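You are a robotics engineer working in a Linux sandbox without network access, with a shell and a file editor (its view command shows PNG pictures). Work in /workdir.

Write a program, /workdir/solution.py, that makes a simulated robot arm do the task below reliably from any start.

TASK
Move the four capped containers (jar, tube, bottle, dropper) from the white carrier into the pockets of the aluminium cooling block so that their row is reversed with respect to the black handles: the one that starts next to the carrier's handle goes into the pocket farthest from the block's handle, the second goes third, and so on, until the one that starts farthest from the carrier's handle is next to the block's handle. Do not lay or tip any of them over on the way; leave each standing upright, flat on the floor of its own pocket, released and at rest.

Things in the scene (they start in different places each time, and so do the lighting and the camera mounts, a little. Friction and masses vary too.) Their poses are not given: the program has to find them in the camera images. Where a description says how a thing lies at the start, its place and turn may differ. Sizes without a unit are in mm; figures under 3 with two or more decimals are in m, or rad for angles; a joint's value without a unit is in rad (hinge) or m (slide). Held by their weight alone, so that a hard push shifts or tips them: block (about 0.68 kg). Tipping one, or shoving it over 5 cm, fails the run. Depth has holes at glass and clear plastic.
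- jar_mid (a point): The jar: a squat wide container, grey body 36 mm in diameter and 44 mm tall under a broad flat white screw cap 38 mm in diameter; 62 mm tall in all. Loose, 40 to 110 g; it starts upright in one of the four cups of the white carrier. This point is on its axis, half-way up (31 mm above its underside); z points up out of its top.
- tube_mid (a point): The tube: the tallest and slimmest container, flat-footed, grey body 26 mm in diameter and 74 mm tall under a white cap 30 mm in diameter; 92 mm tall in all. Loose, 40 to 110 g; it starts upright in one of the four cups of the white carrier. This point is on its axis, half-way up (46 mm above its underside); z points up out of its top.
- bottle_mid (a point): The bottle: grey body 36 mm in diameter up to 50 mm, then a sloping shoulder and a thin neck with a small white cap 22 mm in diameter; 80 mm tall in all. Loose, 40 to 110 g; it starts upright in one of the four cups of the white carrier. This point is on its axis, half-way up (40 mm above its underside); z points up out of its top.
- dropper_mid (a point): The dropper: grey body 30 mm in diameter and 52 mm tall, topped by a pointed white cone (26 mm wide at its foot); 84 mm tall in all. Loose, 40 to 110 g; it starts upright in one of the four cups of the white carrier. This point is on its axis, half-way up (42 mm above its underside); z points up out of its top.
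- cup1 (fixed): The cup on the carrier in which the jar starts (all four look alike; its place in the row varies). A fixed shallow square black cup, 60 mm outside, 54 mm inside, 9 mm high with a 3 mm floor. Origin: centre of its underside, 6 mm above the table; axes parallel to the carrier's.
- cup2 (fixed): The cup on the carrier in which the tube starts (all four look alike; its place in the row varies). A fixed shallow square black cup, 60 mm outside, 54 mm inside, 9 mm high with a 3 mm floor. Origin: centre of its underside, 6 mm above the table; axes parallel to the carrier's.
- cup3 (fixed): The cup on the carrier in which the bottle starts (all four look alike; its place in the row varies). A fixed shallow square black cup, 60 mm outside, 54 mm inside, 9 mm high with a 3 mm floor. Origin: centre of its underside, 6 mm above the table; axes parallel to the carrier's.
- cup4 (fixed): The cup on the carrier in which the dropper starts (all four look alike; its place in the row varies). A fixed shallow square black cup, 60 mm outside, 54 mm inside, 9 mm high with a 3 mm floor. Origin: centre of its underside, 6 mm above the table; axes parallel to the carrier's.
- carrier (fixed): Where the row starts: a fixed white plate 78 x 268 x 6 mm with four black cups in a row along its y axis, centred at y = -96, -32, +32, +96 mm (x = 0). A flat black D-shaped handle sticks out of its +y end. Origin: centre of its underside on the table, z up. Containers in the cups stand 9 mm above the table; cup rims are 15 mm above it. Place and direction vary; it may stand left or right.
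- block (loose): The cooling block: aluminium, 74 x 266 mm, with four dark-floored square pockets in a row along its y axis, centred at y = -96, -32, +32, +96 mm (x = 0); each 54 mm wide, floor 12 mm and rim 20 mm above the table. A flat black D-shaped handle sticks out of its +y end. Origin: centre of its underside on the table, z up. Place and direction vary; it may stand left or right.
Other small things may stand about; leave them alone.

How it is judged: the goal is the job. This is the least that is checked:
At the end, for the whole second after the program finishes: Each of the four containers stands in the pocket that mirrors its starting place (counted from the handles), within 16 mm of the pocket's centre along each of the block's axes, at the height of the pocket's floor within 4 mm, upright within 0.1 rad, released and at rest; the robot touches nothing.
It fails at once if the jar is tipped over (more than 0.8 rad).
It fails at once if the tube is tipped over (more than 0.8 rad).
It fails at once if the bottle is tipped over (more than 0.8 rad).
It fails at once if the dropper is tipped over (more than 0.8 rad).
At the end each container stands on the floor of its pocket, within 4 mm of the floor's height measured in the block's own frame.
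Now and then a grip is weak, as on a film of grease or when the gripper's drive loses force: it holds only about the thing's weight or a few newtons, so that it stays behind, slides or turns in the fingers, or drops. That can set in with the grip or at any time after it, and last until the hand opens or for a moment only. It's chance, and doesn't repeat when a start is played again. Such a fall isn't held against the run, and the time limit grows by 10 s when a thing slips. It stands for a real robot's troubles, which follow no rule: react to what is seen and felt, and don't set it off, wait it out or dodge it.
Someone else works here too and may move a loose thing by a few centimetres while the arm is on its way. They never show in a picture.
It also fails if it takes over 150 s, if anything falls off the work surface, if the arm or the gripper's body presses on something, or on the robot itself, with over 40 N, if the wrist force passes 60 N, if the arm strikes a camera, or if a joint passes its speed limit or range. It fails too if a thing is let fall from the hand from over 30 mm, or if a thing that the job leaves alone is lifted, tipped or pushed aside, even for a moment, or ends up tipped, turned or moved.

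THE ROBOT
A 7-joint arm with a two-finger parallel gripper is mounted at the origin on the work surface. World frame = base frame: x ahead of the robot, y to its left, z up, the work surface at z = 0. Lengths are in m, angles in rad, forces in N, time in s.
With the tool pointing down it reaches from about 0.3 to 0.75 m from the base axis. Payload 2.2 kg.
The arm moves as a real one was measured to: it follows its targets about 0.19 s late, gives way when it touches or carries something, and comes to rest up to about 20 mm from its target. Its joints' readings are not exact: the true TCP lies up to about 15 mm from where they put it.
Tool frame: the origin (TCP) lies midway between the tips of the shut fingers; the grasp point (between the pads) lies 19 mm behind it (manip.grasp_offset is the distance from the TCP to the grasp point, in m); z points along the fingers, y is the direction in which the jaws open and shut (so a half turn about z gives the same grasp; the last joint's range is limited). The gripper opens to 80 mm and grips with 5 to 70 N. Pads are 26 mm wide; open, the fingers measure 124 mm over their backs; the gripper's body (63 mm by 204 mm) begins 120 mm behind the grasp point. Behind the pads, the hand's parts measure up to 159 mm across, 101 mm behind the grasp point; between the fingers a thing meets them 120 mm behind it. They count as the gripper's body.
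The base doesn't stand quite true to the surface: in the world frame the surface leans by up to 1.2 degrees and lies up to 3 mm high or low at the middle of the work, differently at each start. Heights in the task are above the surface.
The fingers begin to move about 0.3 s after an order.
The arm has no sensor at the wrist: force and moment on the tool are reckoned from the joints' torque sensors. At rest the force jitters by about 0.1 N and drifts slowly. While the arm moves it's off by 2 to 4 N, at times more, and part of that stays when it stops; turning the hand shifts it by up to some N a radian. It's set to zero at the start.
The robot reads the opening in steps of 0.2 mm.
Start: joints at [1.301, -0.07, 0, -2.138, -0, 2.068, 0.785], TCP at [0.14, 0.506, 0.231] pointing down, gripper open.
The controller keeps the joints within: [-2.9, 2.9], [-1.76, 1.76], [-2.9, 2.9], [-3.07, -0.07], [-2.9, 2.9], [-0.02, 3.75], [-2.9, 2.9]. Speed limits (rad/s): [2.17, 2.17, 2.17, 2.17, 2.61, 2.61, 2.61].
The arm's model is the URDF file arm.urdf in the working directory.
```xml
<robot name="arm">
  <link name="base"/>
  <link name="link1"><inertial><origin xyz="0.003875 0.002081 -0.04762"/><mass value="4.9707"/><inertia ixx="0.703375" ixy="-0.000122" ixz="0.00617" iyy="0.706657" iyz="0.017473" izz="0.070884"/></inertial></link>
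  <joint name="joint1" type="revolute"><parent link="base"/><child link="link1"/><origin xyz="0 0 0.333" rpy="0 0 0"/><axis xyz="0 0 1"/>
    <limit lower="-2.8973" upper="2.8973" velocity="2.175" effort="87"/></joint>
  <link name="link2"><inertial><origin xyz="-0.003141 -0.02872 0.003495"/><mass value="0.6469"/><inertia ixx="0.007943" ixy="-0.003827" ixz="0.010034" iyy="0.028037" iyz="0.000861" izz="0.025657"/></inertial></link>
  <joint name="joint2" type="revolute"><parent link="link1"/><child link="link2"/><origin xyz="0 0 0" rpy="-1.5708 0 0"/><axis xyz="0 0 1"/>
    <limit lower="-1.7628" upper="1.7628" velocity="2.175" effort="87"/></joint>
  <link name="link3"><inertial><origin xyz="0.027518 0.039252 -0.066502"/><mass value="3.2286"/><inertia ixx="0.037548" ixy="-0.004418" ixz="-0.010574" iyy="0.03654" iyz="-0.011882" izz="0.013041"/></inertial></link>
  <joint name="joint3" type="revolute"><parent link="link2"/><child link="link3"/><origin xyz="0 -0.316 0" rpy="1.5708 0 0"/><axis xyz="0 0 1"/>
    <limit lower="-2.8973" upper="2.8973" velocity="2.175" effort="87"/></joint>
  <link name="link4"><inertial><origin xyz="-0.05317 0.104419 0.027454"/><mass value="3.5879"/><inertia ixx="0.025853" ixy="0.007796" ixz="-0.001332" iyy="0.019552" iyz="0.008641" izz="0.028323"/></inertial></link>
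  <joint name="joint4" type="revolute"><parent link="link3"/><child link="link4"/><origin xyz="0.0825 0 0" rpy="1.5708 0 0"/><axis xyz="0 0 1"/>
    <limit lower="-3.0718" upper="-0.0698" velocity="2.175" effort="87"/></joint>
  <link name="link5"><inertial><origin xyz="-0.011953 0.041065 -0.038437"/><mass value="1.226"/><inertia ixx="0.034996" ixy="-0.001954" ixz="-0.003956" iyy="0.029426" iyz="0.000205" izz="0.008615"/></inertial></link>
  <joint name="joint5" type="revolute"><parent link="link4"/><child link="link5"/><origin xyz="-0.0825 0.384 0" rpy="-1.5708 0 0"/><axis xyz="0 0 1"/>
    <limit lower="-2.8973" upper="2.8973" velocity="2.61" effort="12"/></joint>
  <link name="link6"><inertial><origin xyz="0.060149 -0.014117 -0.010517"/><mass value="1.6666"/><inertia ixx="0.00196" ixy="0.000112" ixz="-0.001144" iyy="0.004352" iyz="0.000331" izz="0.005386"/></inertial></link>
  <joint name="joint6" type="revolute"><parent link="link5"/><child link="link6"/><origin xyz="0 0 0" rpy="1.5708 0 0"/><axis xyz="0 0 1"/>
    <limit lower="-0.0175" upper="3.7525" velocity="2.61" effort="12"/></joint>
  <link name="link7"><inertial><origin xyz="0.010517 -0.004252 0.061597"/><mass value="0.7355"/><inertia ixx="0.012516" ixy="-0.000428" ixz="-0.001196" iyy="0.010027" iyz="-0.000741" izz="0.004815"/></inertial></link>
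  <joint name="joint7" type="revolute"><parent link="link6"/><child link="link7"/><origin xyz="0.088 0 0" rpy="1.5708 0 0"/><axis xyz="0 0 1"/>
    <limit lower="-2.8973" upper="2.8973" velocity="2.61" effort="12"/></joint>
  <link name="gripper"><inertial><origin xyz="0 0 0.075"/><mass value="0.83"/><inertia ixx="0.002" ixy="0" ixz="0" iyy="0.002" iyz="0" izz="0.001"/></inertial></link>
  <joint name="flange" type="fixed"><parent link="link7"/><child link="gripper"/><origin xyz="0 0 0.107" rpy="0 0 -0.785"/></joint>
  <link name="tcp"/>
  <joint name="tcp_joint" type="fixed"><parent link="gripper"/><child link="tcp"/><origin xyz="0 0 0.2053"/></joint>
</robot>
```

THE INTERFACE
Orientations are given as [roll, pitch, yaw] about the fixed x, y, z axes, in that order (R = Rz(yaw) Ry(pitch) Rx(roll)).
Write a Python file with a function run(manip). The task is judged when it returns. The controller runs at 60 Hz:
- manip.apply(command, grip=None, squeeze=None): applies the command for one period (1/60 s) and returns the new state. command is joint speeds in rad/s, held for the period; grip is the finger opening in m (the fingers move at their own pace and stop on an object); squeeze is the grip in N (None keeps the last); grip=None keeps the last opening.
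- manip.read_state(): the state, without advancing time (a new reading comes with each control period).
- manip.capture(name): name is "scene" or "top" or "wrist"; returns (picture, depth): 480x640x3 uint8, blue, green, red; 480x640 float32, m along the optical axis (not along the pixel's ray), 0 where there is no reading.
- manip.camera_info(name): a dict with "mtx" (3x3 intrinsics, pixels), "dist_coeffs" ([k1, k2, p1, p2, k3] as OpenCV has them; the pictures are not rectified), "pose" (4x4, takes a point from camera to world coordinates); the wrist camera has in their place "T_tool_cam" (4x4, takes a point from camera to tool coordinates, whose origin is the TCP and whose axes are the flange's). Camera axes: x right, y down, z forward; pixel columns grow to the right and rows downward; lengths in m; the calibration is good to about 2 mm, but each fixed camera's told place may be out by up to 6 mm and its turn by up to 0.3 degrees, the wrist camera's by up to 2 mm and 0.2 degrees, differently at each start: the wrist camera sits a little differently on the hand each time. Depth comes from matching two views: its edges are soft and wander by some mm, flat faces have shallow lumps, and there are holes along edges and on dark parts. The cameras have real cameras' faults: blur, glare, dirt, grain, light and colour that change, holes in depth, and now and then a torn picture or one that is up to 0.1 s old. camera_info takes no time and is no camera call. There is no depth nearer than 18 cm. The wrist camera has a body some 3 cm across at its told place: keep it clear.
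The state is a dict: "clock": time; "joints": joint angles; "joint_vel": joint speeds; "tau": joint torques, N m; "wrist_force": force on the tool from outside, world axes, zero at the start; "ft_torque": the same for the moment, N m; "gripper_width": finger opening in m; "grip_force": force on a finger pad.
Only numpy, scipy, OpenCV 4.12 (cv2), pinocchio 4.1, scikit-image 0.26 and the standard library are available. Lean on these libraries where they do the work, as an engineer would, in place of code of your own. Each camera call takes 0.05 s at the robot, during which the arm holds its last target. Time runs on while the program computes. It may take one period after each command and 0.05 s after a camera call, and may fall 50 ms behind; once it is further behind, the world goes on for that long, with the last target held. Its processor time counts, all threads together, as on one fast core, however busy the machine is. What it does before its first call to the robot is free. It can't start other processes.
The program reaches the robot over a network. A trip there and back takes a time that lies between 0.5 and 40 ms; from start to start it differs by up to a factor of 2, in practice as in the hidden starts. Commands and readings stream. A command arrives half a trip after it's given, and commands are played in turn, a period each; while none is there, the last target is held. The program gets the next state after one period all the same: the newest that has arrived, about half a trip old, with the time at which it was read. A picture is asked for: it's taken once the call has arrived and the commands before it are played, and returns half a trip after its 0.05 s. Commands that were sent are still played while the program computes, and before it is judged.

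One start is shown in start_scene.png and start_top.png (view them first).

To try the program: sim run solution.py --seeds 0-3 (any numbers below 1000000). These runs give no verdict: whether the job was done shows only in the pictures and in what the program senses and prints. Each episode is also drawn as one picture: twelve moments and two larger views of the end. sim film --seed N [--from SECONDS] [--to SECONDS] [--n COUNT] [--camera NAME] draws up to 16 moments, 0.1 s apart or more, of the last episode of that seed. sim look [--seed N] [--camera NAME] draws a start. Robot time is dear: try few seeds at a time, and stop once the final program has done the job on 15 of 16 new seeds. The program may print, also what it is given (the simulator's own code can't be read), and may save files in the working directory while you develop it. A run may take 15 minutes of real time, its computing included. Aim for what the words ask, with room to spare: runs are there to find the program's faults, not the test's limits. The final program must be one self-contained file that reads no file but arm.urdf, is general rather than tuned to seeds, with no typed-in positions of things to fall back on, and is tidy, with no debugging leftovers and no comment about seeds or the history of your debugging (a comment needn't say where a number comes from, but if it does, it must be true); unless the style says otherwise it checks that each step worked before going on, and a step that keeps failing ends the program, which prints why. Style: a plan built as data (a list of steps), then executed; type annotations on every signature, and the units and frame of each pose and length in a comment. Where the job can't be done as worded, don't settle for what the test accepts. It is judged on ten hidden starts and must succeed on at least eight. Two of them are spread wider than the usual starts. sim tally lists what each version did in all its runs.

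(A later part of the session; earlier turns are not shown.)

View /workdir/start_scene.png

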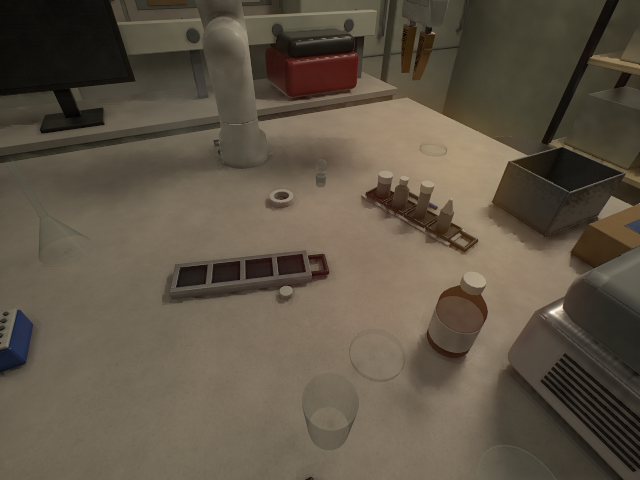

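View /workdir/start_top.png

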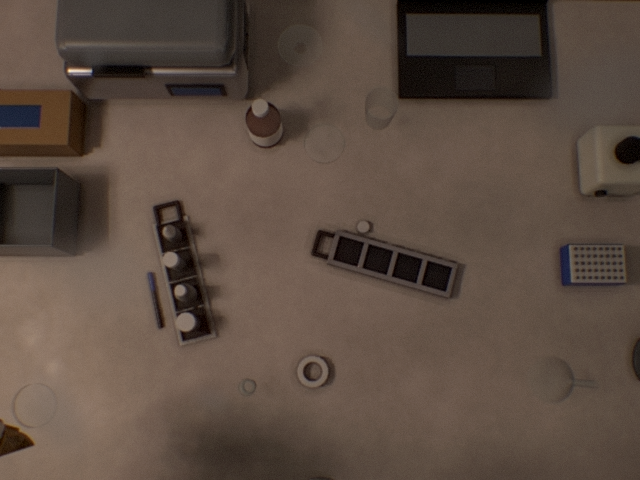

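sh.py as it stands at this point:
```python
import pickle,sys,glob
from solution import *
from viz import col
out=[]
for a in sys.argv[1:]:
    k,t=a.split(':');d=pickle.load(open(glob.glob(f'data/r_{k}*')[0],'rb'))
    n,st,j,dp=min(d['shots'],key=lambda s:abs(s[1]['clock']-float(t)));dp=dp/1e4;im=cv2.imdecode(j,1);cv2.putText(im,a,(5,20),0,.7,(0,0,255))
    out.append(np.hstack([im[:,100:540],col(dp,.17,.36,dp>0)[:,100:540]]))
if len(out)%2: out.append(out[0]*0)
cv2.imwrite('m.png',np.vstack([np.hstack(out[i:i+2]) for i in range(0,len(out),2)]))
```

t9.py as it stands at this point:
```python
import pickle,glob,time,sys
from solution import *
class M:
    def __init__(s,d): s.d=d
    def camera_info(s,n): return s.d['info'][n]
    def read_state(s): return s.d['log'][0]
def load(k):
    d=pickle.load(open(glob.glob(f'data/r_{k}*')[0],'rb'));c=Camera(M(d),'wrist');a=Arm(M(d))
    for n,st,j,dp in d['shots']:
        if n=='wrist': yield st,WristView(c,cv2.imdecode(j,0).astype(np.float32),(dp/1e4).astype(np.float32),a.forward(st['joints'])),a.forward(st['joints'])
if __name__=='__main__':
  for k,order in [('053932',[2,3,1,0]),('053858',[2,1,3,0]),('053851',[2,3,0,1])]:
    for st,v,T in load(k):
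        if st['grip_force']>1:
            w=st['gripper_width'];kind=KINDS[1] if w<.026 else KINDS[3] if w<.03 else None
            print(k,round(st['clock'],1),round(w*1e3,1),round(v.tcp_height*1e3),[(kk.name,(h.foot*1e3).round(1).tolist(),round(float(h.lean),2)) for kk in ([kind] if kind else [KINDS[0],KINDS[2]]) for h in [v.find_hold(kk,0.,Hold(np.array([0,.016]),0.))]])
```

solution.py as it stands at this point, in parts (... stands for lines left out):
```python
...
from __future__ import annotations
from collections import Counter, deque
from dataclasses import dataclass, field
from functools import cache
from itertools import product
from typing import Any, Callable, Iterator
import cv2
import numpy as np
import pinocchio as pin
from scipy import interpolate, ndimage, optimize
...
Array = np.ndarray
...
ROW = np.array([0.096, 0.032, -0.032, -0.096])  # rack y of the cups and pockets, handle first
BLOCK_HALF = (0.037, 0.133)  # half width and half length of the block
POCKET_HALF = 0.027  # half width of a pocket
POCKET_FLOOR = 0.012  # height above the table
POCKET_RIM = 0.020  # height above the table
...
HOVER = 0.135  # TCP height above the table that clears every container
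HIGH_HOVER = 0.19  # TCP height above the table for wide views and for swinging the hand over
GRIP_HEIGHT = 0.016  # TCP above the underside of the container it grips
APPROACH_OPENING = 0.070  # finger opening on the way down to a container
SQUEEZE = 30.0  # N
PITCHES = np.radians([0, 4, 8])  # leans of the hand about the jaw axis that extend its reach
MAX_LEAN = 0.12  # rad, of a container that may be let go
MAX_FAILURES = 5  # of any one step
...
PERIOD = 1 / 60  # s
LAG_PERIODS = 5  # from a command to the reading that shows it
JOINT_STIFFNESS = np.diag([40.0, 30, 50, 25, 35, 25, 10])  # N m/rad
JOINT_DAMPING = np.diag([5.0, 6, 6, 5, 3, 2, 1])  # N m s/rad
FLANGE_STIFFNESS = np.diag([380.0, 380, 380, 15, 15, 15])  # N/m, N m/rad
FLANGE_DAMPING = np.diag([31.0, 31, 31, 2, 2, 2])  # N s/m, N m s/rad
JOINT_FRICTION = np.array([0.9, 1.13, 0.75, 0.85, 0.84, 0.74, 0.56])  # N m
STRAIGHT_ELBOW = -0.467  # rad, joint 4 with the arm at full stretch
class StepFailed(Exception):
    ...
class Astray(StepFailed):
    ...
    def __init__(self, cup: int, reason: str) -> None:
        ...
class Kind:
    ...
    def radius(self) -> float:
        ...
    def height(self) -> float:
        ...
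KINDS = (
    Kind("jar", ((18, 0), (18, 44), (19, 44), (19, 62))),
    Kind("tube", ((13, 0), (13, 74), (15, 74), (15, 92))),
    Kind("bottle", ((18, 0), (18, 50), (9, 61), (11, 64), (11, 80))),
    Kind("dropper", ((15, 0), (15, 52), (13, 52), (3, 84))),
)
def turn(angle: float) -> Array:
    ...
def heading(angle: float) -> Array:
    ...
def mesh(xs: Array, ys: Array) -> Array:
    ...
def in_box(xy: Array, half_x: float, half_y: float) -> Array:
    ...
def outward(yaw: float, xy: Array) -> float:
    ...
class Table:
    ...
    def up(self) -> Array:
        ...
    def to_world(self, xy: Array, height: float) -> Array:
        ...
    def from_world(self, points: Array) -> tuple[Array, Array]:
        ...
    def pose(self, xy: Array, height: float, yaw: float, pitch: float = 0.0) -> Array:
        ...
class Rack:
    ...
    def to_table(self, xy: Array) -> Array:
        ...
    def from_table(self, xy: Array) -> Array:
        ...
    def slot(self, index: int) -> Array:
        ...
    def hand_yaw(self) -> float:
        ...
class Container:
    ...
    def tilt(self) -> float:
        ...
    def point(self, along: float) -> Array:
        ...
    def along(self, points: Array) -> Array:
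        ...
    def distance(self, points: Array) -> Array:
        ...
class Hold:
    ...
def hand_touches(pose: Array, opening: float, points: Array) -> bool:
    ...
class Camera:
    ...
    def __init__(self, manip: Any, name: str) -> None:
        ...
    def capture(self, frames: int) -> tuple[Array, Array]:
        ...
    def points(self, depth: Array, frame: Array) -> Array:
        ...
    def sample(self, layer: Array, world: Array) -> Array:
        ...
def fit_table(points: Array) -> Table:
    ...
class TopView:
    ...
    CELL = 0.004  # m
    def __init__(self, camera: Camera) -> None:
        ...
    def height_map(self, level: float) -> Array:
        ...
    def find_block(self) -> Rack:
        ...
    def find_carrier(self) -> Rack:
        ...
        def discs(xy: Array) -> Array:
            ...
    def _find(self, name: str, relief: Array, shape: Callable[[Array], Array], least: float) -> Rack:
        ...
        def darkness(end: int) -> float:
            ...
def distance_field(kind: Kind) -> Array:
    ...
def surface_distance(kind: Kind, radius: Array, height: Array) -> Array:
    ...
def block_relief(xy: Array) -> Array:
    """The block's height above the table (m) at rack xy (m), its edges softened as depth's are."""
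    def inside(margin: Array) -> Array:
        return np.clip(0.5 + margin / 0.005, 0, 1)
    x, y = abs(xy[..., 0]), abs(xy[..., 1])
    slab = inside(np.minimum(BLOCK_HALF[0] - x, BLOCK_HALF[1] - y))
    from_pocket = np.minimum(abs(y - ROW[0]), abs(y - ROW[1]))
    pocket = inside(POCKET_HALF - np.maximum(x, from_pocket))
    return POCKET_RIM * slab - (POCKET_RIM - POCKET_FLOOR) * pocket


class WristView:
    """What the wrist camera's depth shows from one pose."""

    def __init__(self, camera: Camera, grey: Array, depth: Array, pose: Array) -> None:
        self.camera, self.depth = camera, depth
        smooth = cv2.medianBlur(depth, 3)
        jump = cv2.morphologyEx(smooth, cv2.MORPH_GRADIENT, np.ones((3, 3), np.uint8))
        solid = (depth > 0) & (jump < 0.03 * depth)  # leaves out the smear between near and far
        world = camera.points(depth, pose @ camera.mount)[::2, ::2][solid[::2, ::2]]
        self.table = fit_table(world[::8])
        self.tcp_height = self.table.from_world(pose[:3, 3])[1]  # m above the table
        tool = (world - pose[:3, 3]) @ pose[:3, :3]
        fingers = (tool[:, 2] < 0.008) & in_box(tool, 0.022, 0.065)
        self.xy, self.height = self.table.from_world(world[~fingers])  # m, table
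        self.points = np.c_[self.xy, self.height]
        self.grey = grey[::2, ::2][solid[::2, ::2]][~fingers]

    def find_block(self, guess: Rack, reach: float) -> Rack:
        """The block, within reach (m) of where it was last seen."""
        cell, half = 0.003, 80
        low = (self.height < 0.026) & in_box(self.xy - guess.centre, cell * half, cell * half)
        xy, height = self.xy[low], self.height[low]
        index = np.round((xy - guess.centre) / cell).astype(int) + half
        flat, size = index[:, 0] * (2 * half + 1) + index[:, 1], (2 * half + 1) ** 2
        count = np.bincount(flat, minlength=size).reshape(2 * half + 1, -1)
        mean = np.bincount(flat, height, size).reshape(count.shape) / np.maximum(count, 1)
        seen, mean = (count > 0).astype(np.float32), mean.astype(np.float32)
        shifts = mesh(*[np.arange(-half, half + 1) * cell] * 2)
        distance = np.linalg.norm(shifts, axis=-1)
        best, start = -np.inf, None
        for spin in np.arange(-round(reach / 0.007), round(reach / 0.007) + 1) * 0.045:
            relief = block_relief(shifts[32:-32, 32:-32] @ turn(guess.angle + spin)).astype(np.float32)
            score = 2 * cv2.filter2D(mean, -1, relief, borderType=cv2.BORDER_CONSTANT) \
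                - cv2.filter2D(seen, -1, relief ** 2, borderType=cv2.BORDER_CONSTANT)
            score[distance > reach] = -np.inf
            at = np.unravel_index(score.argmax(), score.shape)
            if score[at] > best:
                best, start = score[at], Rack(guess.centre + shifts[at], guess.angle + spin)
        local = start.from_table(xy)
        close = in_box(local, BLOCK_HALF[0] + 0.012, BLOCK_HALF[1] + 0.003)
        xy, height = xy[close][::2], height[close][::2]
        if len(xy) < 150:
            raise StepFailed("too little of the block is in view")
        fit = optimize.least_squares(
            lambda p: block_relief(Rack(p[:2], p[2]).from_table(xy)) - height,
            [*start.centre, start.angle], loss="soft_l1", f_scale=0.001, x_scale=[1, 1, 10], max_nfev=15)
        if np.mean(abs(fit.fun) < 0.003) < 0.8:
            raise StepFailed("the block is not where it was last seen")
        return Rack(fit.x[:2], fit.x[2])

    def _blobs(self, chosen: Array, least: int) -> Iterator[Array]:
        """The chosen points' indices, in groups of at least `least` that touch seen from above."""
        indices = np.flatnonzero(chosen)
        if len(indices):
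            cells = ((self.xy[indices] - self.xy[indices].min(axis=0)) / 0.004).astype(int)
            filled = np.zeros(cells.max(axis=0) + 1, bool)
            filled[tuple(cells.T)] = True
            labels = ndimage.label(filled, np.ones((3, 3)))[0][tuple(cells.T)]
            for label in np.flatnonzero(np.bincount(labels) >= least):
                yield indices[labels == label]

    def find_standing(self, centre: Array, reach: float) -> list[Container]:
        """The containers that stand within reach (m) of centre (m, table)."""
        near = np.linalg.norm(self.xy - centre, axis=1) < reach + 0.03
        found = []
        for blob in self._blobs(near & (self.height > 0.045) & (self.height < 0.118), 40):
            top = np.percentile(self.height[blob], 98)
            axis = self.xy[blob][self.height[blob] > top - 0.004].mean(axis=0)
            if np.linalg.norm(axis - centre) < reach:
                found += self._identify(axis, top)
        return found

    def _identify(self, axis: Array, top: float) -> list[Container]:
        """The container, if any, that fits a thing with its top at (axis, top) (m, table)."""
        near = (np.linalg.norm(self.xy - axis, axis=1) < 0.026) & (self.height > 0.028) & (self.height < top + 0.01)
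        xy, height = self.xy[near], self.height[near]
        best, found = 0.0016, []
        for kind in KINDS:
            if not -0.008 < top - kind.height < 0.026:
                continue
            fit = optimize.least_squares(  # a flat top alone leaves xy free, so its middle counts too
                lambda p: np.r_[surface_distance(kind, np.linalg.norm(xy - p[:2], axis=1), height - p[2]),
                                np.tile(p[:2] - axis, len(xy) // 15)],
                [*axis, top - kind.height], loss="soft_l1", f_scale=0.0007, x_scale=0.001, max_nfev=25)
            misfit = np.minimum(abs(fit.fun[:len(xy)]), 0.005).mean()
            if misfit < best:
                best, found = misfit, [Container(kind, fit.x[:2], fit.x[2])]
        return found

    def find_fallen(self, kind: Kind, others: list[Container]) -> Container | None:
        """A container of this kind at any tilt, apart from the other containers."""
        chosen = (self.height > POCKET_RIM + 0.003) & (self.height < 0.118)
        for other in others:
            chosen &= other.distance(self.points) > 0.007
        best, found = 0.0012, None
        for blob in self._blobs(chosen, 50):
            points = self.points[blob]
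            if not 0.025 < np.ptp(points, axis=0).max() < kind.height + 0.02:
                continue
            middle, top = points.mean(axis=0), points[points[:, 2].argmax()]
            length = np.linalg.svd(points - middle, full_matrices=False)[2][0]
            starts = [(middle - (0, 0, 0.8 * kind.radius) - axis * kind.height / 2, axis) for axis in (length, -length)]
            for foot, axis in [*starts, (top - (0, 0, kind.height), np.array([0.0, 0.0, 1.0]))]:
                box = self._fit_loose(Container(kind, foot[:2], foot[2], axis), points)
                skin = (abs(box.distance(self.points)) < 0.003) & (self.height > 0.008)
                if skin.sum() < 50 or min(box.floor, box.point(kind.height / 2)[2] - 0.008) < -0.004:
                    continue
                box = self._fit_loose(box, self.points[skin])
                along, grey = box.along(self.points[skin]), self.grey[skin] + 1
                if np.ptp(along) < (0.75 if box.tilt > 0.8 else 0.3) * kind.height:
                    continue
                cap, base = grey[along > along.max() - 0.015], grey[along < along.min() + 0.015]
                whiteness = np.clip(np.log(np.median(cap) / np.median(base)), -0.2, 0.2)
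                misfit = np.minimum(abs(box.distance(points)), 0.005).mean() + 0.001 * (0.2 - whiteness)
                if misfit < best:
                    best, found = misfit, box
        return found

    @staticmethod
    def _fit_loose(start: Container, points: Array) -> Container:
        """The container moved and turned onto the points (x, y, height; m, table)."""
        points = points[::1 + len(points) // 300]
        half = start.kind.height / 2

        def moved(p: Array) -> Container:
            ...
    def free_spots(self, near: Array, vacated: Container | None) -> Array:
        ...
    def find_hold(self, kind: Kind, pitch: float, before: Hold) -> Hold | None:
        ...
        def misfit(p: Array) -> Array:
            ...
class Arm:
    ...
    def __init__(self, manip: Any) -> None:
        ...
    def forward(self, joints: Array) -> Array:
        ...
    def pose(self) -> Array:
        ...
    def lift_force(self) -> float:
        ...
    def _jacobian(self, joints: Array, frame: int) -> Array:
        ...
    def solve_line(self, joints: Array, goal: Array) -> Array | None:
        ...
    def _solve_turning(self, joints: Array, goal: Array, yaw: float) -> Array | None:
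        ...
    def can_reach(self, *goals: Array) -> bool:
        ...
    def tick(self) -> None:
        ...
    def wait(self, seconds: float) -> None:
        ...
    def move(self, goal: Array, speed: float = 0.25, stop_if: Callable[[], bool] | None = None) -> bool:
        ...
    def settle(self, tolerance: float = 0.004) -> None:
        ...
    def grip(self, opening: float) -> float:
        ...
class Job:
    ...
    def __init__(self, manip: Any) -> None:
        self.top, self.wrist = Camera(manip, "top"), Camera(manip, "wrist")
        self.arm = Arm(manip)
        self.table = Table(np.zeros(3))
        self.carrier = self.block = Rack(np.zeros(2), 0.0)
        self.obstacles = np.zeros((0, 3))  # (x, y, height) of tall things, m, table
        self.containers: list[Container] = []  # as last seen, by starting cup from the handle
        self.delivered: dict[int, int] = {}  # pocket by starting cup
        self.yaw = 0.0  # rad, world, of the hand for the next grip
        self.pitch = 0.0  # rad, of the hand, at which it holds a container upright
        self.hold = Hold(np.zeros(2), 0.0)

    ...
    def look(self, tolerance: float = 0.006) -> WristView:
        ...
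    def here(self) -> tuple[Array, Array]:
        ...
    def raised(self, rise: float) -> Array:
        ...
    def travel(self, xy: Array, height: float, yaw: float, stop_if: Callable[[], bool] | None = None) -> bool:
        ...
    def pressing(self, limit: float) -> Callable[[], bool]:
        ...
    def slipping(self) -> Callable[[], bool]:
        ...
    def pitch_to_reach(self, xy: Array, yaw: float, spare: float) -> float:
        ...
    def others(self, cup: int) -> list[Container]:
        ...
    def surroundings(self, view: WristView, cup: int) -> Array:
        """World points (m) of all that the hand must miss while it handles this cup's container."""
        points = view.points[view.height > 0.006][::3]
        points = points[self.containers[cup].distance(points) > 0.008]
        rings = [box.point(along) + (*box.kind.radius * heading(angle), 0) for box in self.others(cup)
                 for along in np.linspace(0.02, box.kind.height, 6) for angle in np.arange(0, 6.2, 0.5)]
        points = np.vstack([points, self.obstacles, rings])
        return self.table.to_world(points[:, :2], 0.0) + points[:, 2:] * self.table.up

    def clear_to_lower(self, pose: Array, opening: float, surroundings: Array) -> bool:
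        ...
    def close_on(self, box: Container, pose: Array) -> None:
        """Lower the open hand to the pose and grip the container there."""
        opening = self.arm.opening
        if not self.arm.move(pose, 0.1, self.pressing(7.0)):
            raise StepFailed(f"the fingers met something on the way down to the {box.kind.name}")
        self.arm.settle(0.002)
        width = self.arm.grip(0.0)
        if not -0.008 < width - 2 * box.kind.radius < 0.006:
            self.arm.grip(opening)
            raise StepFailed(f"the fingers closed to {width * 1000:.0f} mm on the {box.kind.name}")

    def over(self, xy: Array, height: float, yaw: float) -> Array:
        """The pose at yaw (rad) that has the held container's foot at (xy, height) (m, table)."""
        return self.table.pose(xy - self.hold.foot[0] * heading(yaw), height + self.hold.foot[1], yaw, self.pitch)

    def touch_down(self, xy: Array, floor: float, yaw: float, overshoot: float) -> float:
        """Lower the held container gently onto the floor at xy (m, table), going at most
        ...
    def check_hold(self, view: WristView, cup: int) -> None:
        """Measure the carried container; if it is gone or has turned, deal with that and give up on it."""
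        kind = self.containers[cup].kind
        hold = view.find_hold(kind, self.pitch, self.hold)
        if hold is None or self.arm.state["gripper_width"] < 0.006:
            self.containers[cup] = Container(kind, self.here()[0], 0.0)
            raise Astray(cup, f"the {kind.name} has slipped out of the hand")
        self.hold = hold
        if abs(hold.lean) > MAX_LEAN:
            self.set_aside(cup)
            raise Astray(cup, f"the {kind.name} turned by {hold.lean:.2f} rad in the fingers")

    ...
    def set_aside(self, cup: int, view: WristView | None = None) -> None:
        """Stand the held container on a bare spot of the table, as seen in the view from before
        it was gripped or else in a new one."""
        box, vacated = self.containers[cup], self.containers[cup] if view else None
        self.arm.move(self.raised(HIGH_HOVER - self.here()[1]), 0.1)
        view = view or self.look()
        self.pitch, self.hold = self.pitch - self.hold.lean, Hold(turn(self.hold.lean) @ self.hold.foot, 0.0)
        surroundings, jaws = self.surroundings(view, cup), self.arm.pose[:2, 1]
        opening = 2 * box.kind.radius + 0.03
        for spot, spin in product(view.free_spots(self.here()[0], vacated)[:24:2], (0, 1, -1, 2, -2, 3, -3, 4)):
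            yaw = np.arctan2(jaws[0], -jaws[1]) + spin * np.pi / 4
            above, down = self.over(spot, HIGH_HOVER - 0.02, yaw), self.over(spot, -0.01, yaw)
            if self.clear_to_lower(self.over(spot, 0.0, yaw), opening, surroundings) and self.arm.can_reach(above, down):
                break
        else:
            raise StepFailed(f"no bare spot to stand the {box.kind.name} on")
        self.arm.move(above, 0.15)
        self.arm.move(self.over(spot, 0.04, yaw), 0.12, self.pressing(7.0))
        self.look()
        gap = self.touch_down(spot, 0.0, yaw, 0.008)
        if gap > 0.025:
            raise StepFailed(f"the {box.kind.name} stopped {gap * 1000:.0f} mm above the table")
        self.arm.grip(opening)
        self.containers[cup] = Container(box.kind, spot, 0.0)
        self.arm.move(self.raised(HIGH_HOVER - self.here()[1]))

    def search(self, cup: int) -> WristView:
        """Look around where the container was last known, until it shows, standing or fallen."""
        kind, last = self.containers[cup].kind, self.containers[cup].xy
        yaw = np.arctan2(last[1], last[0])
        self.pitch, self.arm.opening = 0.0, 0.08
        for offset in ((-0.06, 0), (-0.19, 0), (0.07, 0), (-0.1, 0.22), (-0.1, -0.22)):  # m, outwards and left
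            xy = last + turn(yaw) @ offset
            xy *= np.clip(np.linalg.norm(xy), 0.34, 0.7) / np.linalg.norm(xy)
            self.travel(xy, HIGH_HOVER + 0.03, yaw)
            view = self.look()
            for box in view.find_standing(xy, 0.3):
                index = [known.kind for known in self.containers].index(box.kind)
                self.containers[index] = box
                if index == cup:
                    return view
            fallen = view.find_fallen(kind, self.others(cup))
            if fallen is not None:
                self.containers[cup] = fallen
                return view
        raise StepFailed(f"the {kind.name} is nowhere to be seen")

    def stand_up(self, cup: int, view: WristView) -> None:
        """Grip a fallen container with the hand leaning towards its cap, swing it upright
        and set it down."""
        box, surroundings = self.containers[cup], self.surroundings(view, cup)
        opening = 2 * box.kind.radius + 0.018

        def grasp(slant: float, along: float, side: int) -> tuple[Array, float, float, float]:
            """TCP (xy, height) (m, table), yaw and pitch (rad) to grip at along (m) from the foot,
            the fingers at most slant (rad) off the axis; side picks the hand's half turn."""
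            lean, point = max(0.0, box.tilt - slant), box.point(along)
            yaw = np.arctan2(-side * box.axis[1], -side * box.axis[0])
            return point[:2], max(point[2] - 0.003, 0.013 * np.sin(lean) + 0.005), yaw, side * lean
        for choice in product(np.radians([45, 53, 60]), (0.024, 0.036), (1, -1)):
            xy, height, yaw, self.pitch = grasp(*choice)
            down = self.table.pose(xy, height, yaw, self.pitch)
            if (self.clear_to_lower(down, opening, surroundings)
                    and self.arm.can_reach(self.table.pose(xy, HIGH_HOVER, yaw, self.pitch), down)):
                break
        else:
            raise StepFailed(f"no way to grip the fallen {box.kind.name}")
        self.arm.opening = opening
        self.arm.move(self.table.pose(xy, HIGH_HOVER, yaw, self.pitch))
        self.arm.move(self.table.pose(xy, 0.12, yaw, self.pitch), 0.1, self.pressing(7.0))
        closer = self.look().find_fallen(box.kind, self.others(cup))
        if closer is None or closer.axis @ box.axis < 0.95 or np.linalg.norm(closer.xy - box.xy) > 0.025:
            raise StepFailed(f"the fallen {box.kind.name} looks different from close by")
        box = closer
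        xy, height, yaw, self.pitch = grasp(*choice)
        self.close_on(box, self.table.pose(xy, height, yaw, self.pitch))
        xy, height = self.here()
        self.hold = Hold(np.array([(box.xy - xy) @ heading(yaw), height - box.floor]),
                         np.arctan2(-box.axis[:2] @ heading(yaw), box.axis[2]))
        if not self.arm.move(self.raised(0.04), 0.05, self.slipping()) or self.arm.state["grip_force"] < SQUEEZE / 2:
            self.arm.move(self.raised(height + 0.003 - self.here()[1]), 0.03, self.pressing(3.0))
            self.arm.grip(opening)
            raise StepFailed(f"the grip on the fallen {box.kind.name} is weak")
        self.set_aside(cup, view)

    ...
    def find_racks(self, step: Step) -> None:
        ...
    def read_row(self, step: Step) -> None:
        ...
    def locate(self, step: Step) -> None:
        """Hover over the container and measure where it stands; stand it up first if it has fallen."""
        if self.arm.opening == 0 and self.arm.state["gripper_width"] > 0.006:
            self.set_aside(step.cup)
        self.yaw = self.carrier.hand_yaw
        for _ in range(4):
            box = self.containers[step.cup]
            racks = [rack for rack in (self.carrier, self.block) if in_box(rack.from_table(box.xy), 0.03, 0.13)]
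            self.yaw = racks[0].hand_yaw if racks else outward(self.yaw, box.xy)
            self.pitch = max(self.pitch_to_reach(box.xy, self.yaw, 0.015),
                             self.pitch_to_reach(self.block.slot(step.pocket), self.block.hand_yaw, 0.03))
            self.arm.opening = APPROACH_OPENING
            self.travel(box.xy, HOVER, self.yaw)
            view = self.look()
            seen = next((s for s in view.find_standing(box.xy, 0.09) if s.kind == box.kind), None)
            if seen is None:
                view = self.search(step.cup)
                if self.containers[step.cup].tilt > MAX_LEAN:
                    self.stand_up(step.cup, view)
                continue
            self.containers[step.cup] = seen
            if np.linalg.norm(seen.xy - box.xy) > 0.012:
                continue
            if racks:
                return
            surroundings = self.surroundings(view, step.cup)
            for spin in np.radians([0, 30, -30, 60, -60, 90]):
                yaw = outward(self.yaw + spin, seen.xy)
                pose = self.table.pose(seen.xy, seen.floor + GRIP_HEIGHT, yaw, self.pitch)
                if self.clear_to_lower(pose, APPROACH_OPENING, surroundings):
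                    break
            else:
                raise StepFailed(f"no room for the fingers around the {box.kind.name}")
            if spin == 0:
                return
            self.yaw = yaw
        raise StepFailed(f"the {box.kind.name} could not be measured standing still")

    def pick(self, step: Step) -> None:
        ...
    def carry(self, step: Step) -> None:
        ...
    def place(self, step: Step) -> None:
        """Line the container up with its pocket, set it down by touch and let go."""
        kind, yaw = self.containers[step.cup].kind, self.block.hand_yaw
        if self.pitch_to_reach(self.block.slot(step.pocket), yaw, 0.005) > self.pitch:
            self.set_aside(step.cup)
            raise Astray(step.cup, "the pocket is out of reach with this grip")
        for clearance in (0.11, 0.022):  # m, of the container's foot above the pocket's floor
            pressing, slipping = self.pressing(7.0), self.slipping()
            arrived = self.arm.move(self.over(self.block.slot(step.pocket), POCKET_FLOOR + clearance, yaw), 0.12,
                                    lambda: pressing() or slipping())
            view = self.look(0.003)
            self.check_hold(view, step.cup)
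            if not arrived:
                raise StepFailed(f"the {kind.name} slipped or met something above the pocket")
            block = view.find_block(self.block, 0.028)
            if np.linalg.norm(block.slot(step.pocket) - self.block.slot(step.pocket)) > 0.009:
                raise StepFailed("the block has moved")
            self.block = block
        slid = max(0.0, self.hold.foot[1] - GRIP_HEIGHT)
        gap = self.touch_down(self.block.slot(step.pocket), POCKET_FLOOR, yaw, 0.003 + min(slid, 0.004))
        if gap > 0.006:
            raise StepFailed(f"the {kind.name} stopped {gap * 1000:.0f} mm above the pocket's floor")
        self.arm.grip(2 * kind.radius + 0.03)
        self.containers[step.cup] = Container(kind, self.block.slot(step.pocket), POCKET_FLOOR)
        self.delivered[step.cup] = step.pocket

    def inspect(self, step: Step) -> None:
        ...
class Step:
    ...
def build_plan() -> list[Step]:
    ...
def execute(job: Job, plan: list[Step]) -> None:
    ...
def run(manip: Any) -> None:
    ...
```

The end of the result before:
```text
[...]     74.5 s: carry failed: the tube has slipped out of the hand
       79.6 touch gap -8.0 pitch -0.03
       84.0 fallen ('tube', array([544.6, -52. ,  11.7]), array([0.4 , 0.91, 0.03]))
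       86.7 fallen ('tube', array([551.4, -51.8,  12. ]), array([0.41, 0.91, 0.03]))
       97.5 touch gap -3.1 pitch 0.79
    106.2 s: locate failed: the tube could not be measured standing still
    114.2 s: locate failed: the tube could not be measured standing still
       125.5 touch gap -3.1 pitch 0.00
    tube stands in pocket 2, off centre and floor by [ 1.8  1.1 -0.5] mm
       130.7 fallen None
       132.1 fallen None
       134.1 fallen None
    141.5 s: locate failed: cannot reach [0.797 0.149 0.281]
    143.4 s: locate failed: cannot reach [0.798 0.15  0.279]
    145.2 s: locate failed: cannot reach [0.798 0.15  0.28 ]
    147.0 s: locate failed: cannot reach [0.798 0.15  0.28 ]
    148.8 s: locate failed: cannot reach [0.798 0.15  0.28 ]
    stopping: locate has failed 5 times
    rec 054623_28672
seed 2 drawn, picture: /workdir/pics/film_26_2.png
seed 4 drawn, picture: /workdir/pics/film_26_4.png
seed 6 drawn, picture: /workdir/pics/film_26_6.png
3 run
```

```bash
cd /workdir; python3 sh.py 054602:74.2 054602:77.2 054623:101 054623:103.5 054623:106 054623:84 054602:24.4 054602:28.8; python3 - <<'E'
from t9 import *
for st,v,T in load('054623'):
    if 97<st['clock']<120: print(round(st['clock'],1),T[:3,3].round(3),round(np.degrees(np.arctan2(T[1,0],T[0,0]))),[(b.kind.name,b.xy.round(3)) for b in v.find_standing(T[:2,3],.09)])
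E
```

View /workdir/m.png

```text
101.5 [ 0.555 -0.037  0.141] 45 [('tube', array([ 0.556, -0.044]))]
104.5 [ 0.558 -0.042  0.143] -75 [('tube', array([ 0.556, -0.042]))]
106.2 [ 0.557 -0.041  0.144] -15 [('tube', array([ 0.556, -0.044]))]
107.8 [ 0.557 -0.042  0.144] 45 [('tube', array([ 0.556, -0.044]))]
108.7 [ 0.558 -0.042  0.144] 76 [('tube', array([ 0.557, -0.044]))]
112.5 [ 0.558 -0.042  0.143] -75 [('tube', array([ 0.556, -0.043]))]
114.1 [ 0.558 -0.041  0.144] -15 [('tube', array([ 0.556, -0.044]))]
115.7 [ 0.557 -0.042  0.144] 45 [('tube', array([ 0.556, -0.044]))]
118.8 [ 0.556 -0.043  0.046] 45 []
```

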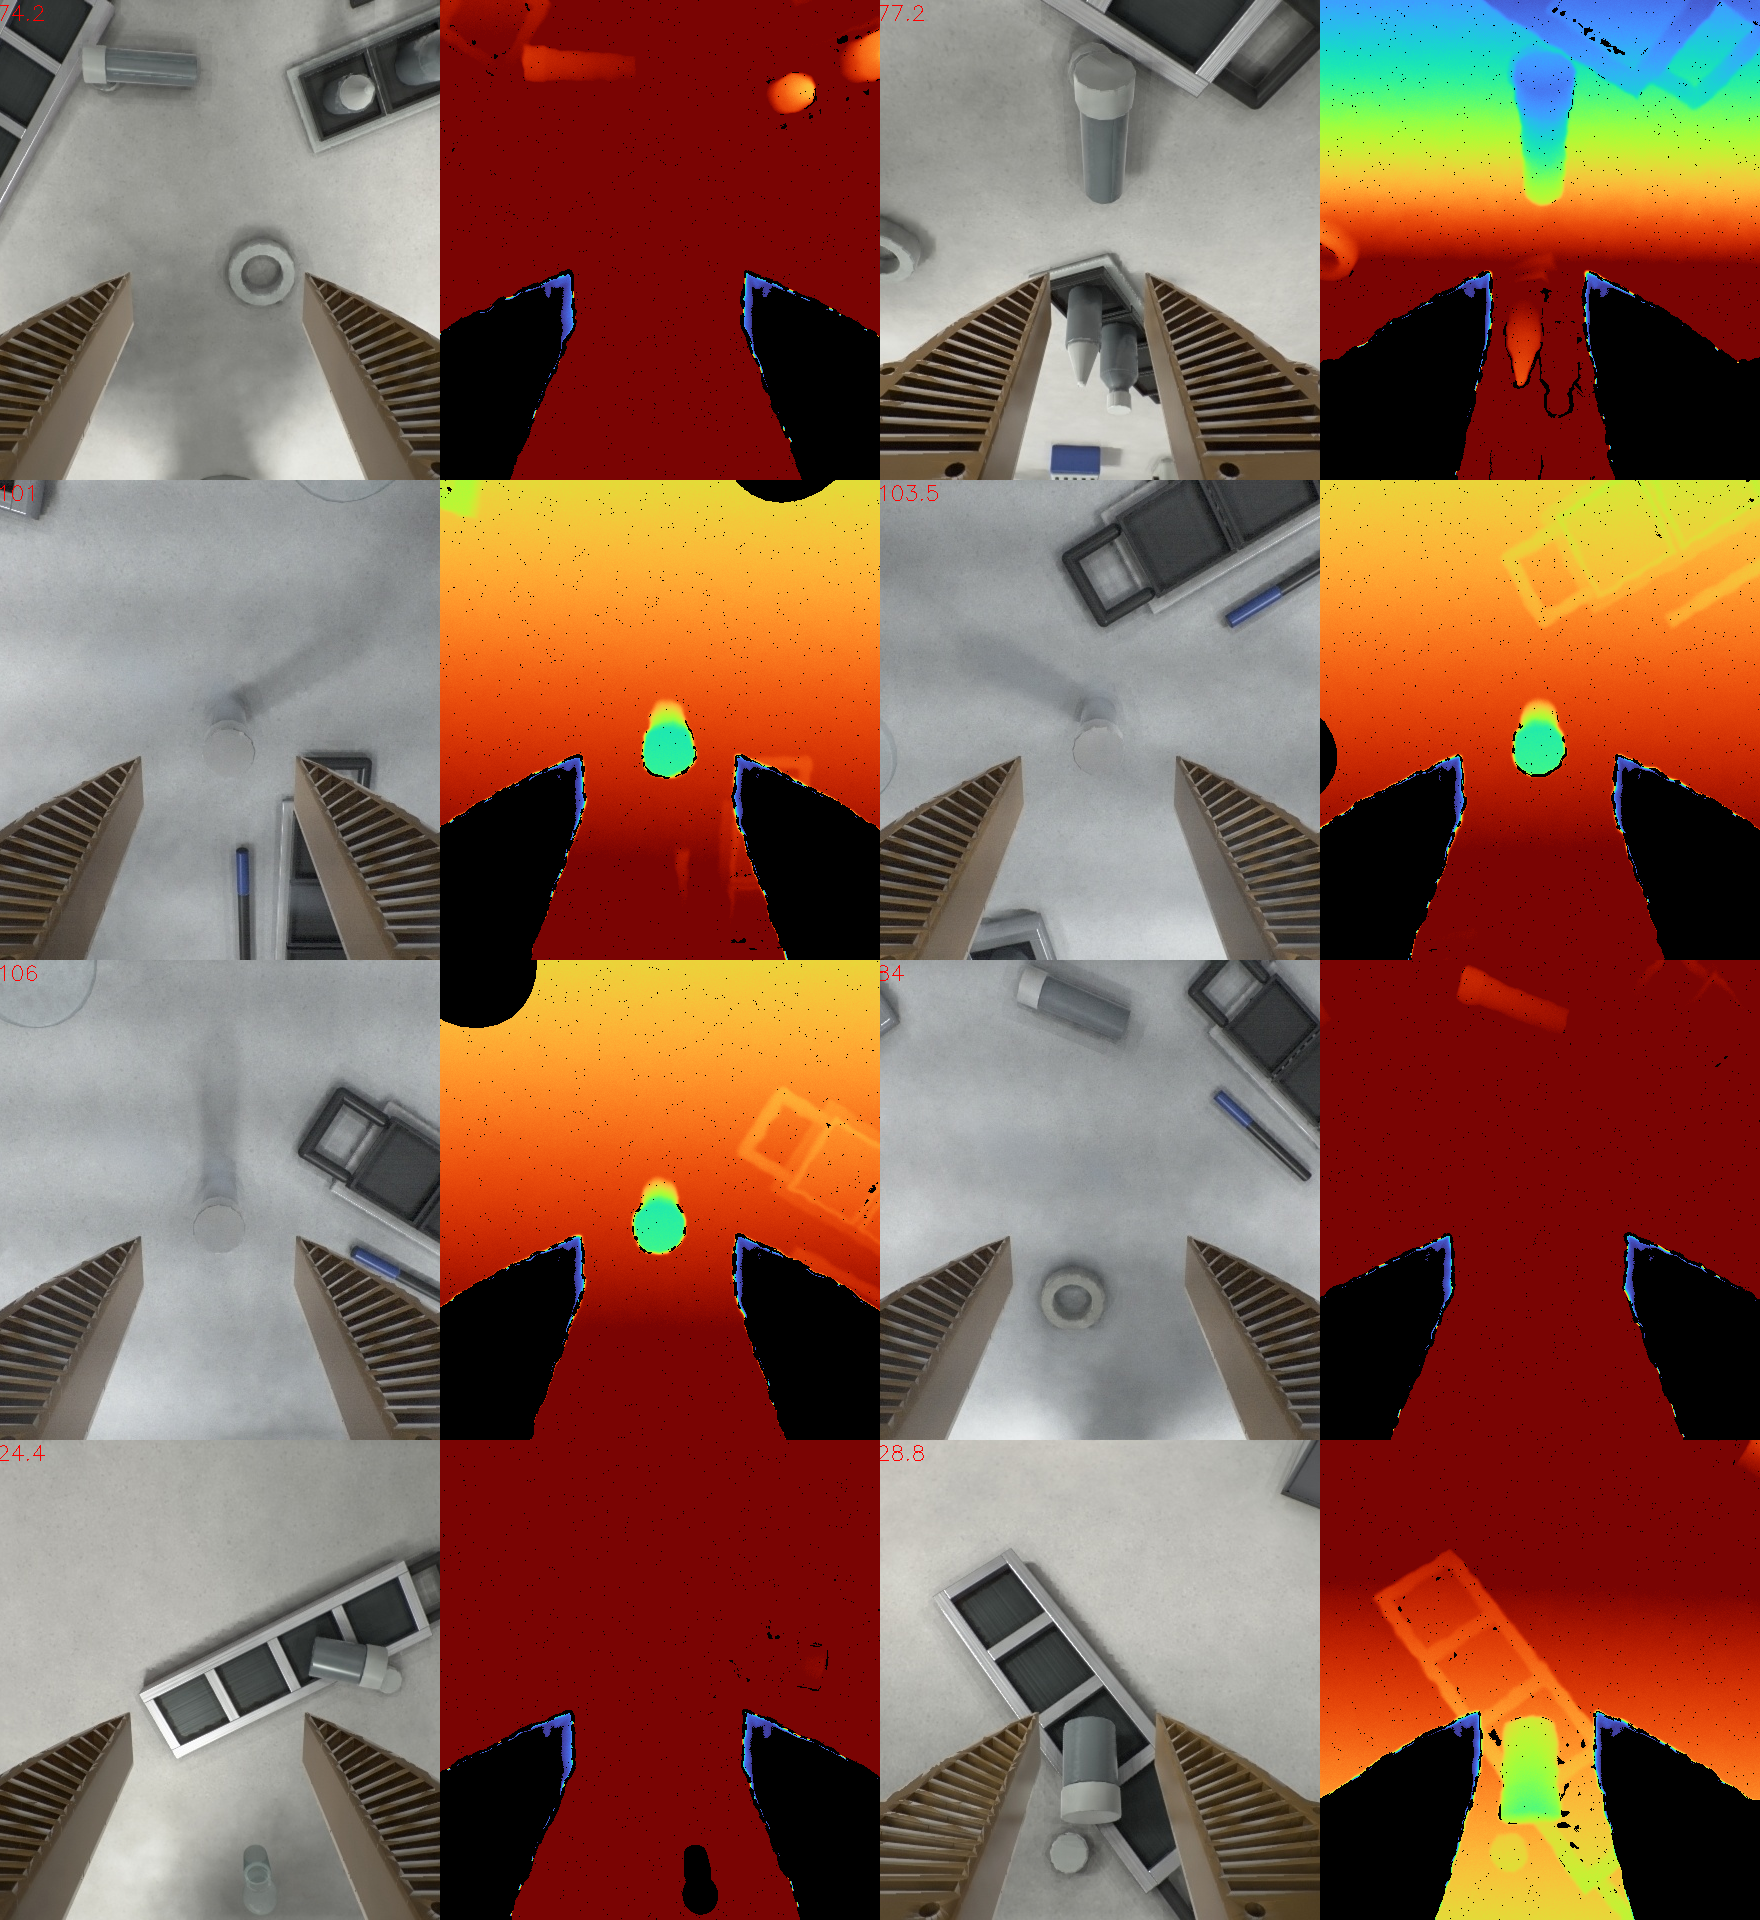

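```bash
cd /workdir; cat > ed.py <<'E'
s=open('solution.py').read()
def rep(a,b):
    global s
    assert s.count(a)==1,(s.count(a),a)
    s=s.replace(a,b)
def between(a,b,new):
    global s
    i=s.index(a);j=s.index(b,i) if b else len(s);s=s[:i]+new+s[j:]
def save(): open('solution.py','w').write(s)
E
cat > edit4.py <<'E'
from ed import *
rep('''        self.grey = grey[::2, ::2][solid[::2, ::2]][~fingers]
''','''        self.grey = grey[::2, ::2][solid[::2, ::2]][~fingers]
        self.facing = (jump < 0.011 * depth)[::2, ::2][solid[::2, ::2]][~fingers]  # surely not smear
''')
rep("view.points[view.height > 0.006][::3]","view.points[view.facing & (view.height > 0.006)][::2]")
rep("near & (self.height > 0.045) & (self.height < 0.118), 40)","near & (self.height > 0.045) & (self.height < 0.128), 40)")
rep("if np.linalg.norm(axis - centre) < reach:","if top < 0.116 and np.linalg.norm(axis - centre) < reach:")
between("    def find_fallen(","    @staticmethod\n    def _fit_loose",'''    def find_fallen(self, kind: Kind, others: list[Container], axis: Array | None = None) -> Container | None:
        """A container of this kind at any tilt, or near a known axis, apart from the others."""
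        chosen = (self.height > POCKET_RIM + 0.003) & (self.height < 0.128)
        for other in others:
            chosen &= other.distance(self.points) > 0.007
        best, found = 0.0013, None
        for blob in self._blobs(chosen, 50):
            points = self.points[blob]
            if not 0.025 < np.ptp(points, axis=0).max() < kind.height + 0.025:
                continue
            middle = points.mean(axis=0)
            length = np.linalg.svd(points - middle, full_matrices=False)[2][0]
            flat = np.r_[length[:2] / np.linalg.norm(length[:2]), 0.0]
            for guess in [flat, -flat, np.array([0.0, 0.0, 1.0])] if axis is None else [axis]:
                span = np.percentile((points - middle) @ guess, [1, 99])
                start = span[1] - kind.height if guess[2] > 0.7 else span[0]
                foot = middle + start * guess - (0, 0, 0.8 * kind.radius * np.linalg.norm(guess[:2]))
                box, misfit = self._rate_fallen(Container(kind, foot[:2], foot[2], guess), points)
                if misfit < best:
                    best, found = misfit, box
        return found

    def _rate_fallen(self, start: Container, points: Array) -> tuple[Container, float]:
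        """The container fitted to the points (m, table) and its misfit (m), which is worse
        when its cap is not the lighter end."""
        box = self._fit_loose(start, points)
        near = np.flatnonzero((np.linalg.norm(self.xy - box.xy, axis=1) < 0.1) & (self.height > 0.008))
        skin = near[abs(box.distance(self.points[near])) < 0.003]
        if len(skin) < 50:
            return box, np.inf
        box = self._fit_loose(box, self.points[skin])
        along, grey = box.along(self.points[skin]), self.grey[skin] + 1
        sunken = min(box.floor, box.point(box.kind.height / 2)[2] - 0.008) < -0.004
        if sunken or np.ptp(along) < (0.75 if box.tilt > 0.8 else 0.3) * box.kind.height:
            return box, np.inf
        cap, base = grey[along > along.max() - 0.015], grey[along < along.min() + 0.015]
        whiteness = np.clip(np.log(np.median(cap) / np.median(base)), -0.2, 0.2)
        return box, np.minimum(abs(box.distance(points)), 0.005).mean() + 0.0015 * (0.2 - whiteness)

''')
between("            for box in view.find_standing(xy, 0.3):","        raise StepFailed(f\"the {kind.name} is nowhere",'''            standing = view.find_standing(xy, 0.3)
            box = next((box for box in standing if box.kind == kind), None) or view.find_fallen(kind, standing)
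            if box is not None:
                self.containers[cup] = box
                return view
''')
rep('''        closer = self.look().find_fallen(box.kind, self.others(cup))
''','''        near_view = self.look()
        closer = near_view.find_fallen(box.kind, near_view.find_standing(box.xy, 0.15), box.axis)
''')
rep("> 0.025:\n            raise StepFailed(f\"the fallen","> 0.03:\n            raise StepFailed(f\"the fallen")
rep("        self.hold = Hold(np.zeros(2), 0.0)\n","        self.hold: Hold | None = None  # None while the hand is empty\n")
rep('''            self.containers[cup] = Container(kind, self.here()[0], 0.0)
''','''            self.containers[cup], self.hold = Container(kind, self.here()[0], 0.0), None
''')
rep('''        if self.arm.opening == 0 and self.arm.state["gripper_width"] > 0.006:
''','''        if self.hold is not None:
''')
rep('''        self.arm.grip(opening)
        self.containers[cup] = Container(box.kind, spot, 0.0)
''','''        self.let_go(opening)
        self.containers[cup] = Container(box.kind, spot, 0.0)
''')
rep('''            self.arm.grip(opening)
            raise StepFailed(f"the grip on''','''            self.let_go(opening)
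            raise StepFailed(f"the grip on''')
rep("self.arm.grip(2 * kind.radius + 0.03)","self.let_go(2 * kind.radius + 0.03)")
rep("    def over(self",'''    def let_go(self, opening: float) -> None:
        """Open the fingers to opening (m)."""
        if self.arm.grip(opening) < opening - 0.005:
            raise StepFailed("the fingers did not open")
        self.hold = None

    def over(self''')
rep('''        slid = max(0.0, self.hold.foot[1] - GRIP_HEIGHT)
        gap = self.touch_down(self.block.slot(step.pocket), POCKET_FLOOR, yaw, 0.003 + min(slid, 0.004))
''','''        to_rim = POCKET_FLOOR + self.hold.foot[1] - POCKET_RIM - 0.003  # keeps the fingertips off the rim
        gap = self.touch_down(self.block.slot(step.pocket), POCKET_FLOOR, yaw, min(to_rim, 0.008))
''')
save()
E
python3 edit4.py; cat > t10.py <<'E'
from t9 import *
for k,ts,kind in [('054602',[74.2],1),('054602',[77.2],1),('054602',[24.4,28.8],0),('054623',[36.2,39.0],3),('054623',[84,86.7],1)]:
    for st,v,T in load(k):
        if min(abs(st['clock']-np.array(ts)))<.4:
          for kk in range(4):
            t=time.time();S=v.find_standing(T[:2,3],.3);b=v.find_fallen(KINDS[kk],S)
            print(k,round(st['clock'],1),'*' if kk==kind else ' ',KINDS[kk].name,[s.kind.name for s in S],b and ((b.point(0)*1e3).round(1),b.axis.round(2)),round(time.time()-t,2))
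for st,v,T in load('054623'):
    if 101<st['clock']<116:
        b=v.find_standing(T[:2,3],.09)[0];p=v.points[v.facing&(v.height>.006)][::2];p=p[b.distance(p)>.008];W=v.table.to_world(p[:,:2],0.)+p[:,2:]*v.table.up
        P=v.table.pose(b.xy,.016,np.arctan2(T[1,0],T[0,0]));print([hand_touches(P,.07,W-r*v.table.up) for r in(0,.025,.05,.08)], (np.linalg.norm(p[:,:2]-b.xy,axis=1)<.06).sum())
E
python3 t10.py
```

```text
054602 74.1   jar ['jar', 'dropper', 'bottle'] None 0.06
054602 74.1 * tube ['jar', 'dropper', 'bottle'] (array([501.5,  78.8,  10.9]), array([-0.07,  0.98,  0.19])) 0.11
054602 74.1   bottle ['jar', 'dropper', 'bottle'] None 0.11
054602 74.1   dropper ['jar', 'dropper', 'bottle'] None 0.12
054602 77.1   jar ['dropper', 'bottle'] None 0.1
054602 77.1 * tube ['dropper', 'bottle'] (array([506.1,  80.9,  11.4]), array([-0.07,  0.98,  0.19])) 0.14
054602 77.1   bottle ['dropper', 'bottle'] None 0.17
054602 77.1   dropper ['dropper', 'bottle'] None 0.17
054602 24.3 * jar [] (array([470.3, 234.5,  28.9]), array([ 0.43, -0.88,  0.21])) 0.06
054602 24.3   tube [] None 0.06
054602 24.3   bottle [] (array([471.8, 231.6,  28.9]), array([ 0.43, -0.87,  0.25])) 0.06
054602 24.3   dropper [] (array([495.1, 186.3,  45.2]), array([-0.43,  0.87, -0.23])) 0.07
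054602 28.7 * jar [] (array([463.1, 237.5,  28.4]), array([ 0.45, -0.87,  0.21])) 0.05
054602 28.7   tube [] None 0.13
054602 28.7   bottle [] None 0.06
054602 28.7   dropper [] None 0.07
054623 36.1   jar ['jar', 'tube', 'jar'] (array([556.2, -59.4,  11.1]), array([ 0.19,  0.98, -0.04])) 0.1
054623 36.1   tube ['jar', 'tube', 'jar'] (array([555.5, -57.7,  16.3]), array([ 0.21,  0.98, -0.02])) 0.09
054623 36.1   bottle ['jar', 'tube', 'jar'] (array([556.6, -57.7,  10.4]), array([ 0.19,  0.98, -0.  ])) 0.1
054623 36.1 * dropper ['jar', 'tube', 'jar'] (array([555.3, -58.5,  13.7]), array([ 0.24,  0.97, -0.  ])) 0.11
054623 38.9   jar ['tube'] (array([559.4, -58.5,  12. ]), array([ 0.28,  0.96, -0.07])) 0.13
054623 38.9   tube ['tube'] None 0.14
054623 38.9   bottle ['tube'] (array([561.8, -53.9,  10.7]), array([ 0.26,  0.97, -0.01])) 0.15
054623 38.9 * dropper ['tube'] (array([561.1, -58.3,  13.4]), array([0.26, 0.97, 0.01])) 0.16
054623 83.9   jar ['bottle'] None 0.11
054623 83.9 * tube ['bottle'] (array([544.7, -51.6,  11.6]), array([0.41, 0.91, 0.03])) 0.15
054623 83.9   bottle ['bottle'] None 0.17
054623 83.9   dropper ['bottle'] None 0.18
054623 86.6   jar [] (array([ 406.4, -308.6,    8.7]), array([-0.01,  0.02,  1.  ])) 0.09
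054623 86.6 * tube [] (array([551.2, -51.8,  11.9]), array([0.41, 0.91, 0.03])) 0.28
054623 86.6   bottle [] None 0.2
054623 86.6   dropper [] (array([ 407.9, -306.3,   15.8]), array([-0.02,  0.07,  1.  ])) 0.24
[np.True_, np.False_, np.False_, np.False_] 0
[np.True_, np.False_, np.False_, np.False_] 3
[np.True_, np.False_, np.False_, np.False_] 1
[np.True_, np.False_, np.False_, np.False_] 3
[np.True_, np.True_, np.False_, np.False_] 2
[np.True_, np.False_, np.False_, np.False_] 4
[np.True_, np.True_, np.False_, np.False_] 6
[np.True_, np.False_, np.False_, np.False_] 2
```

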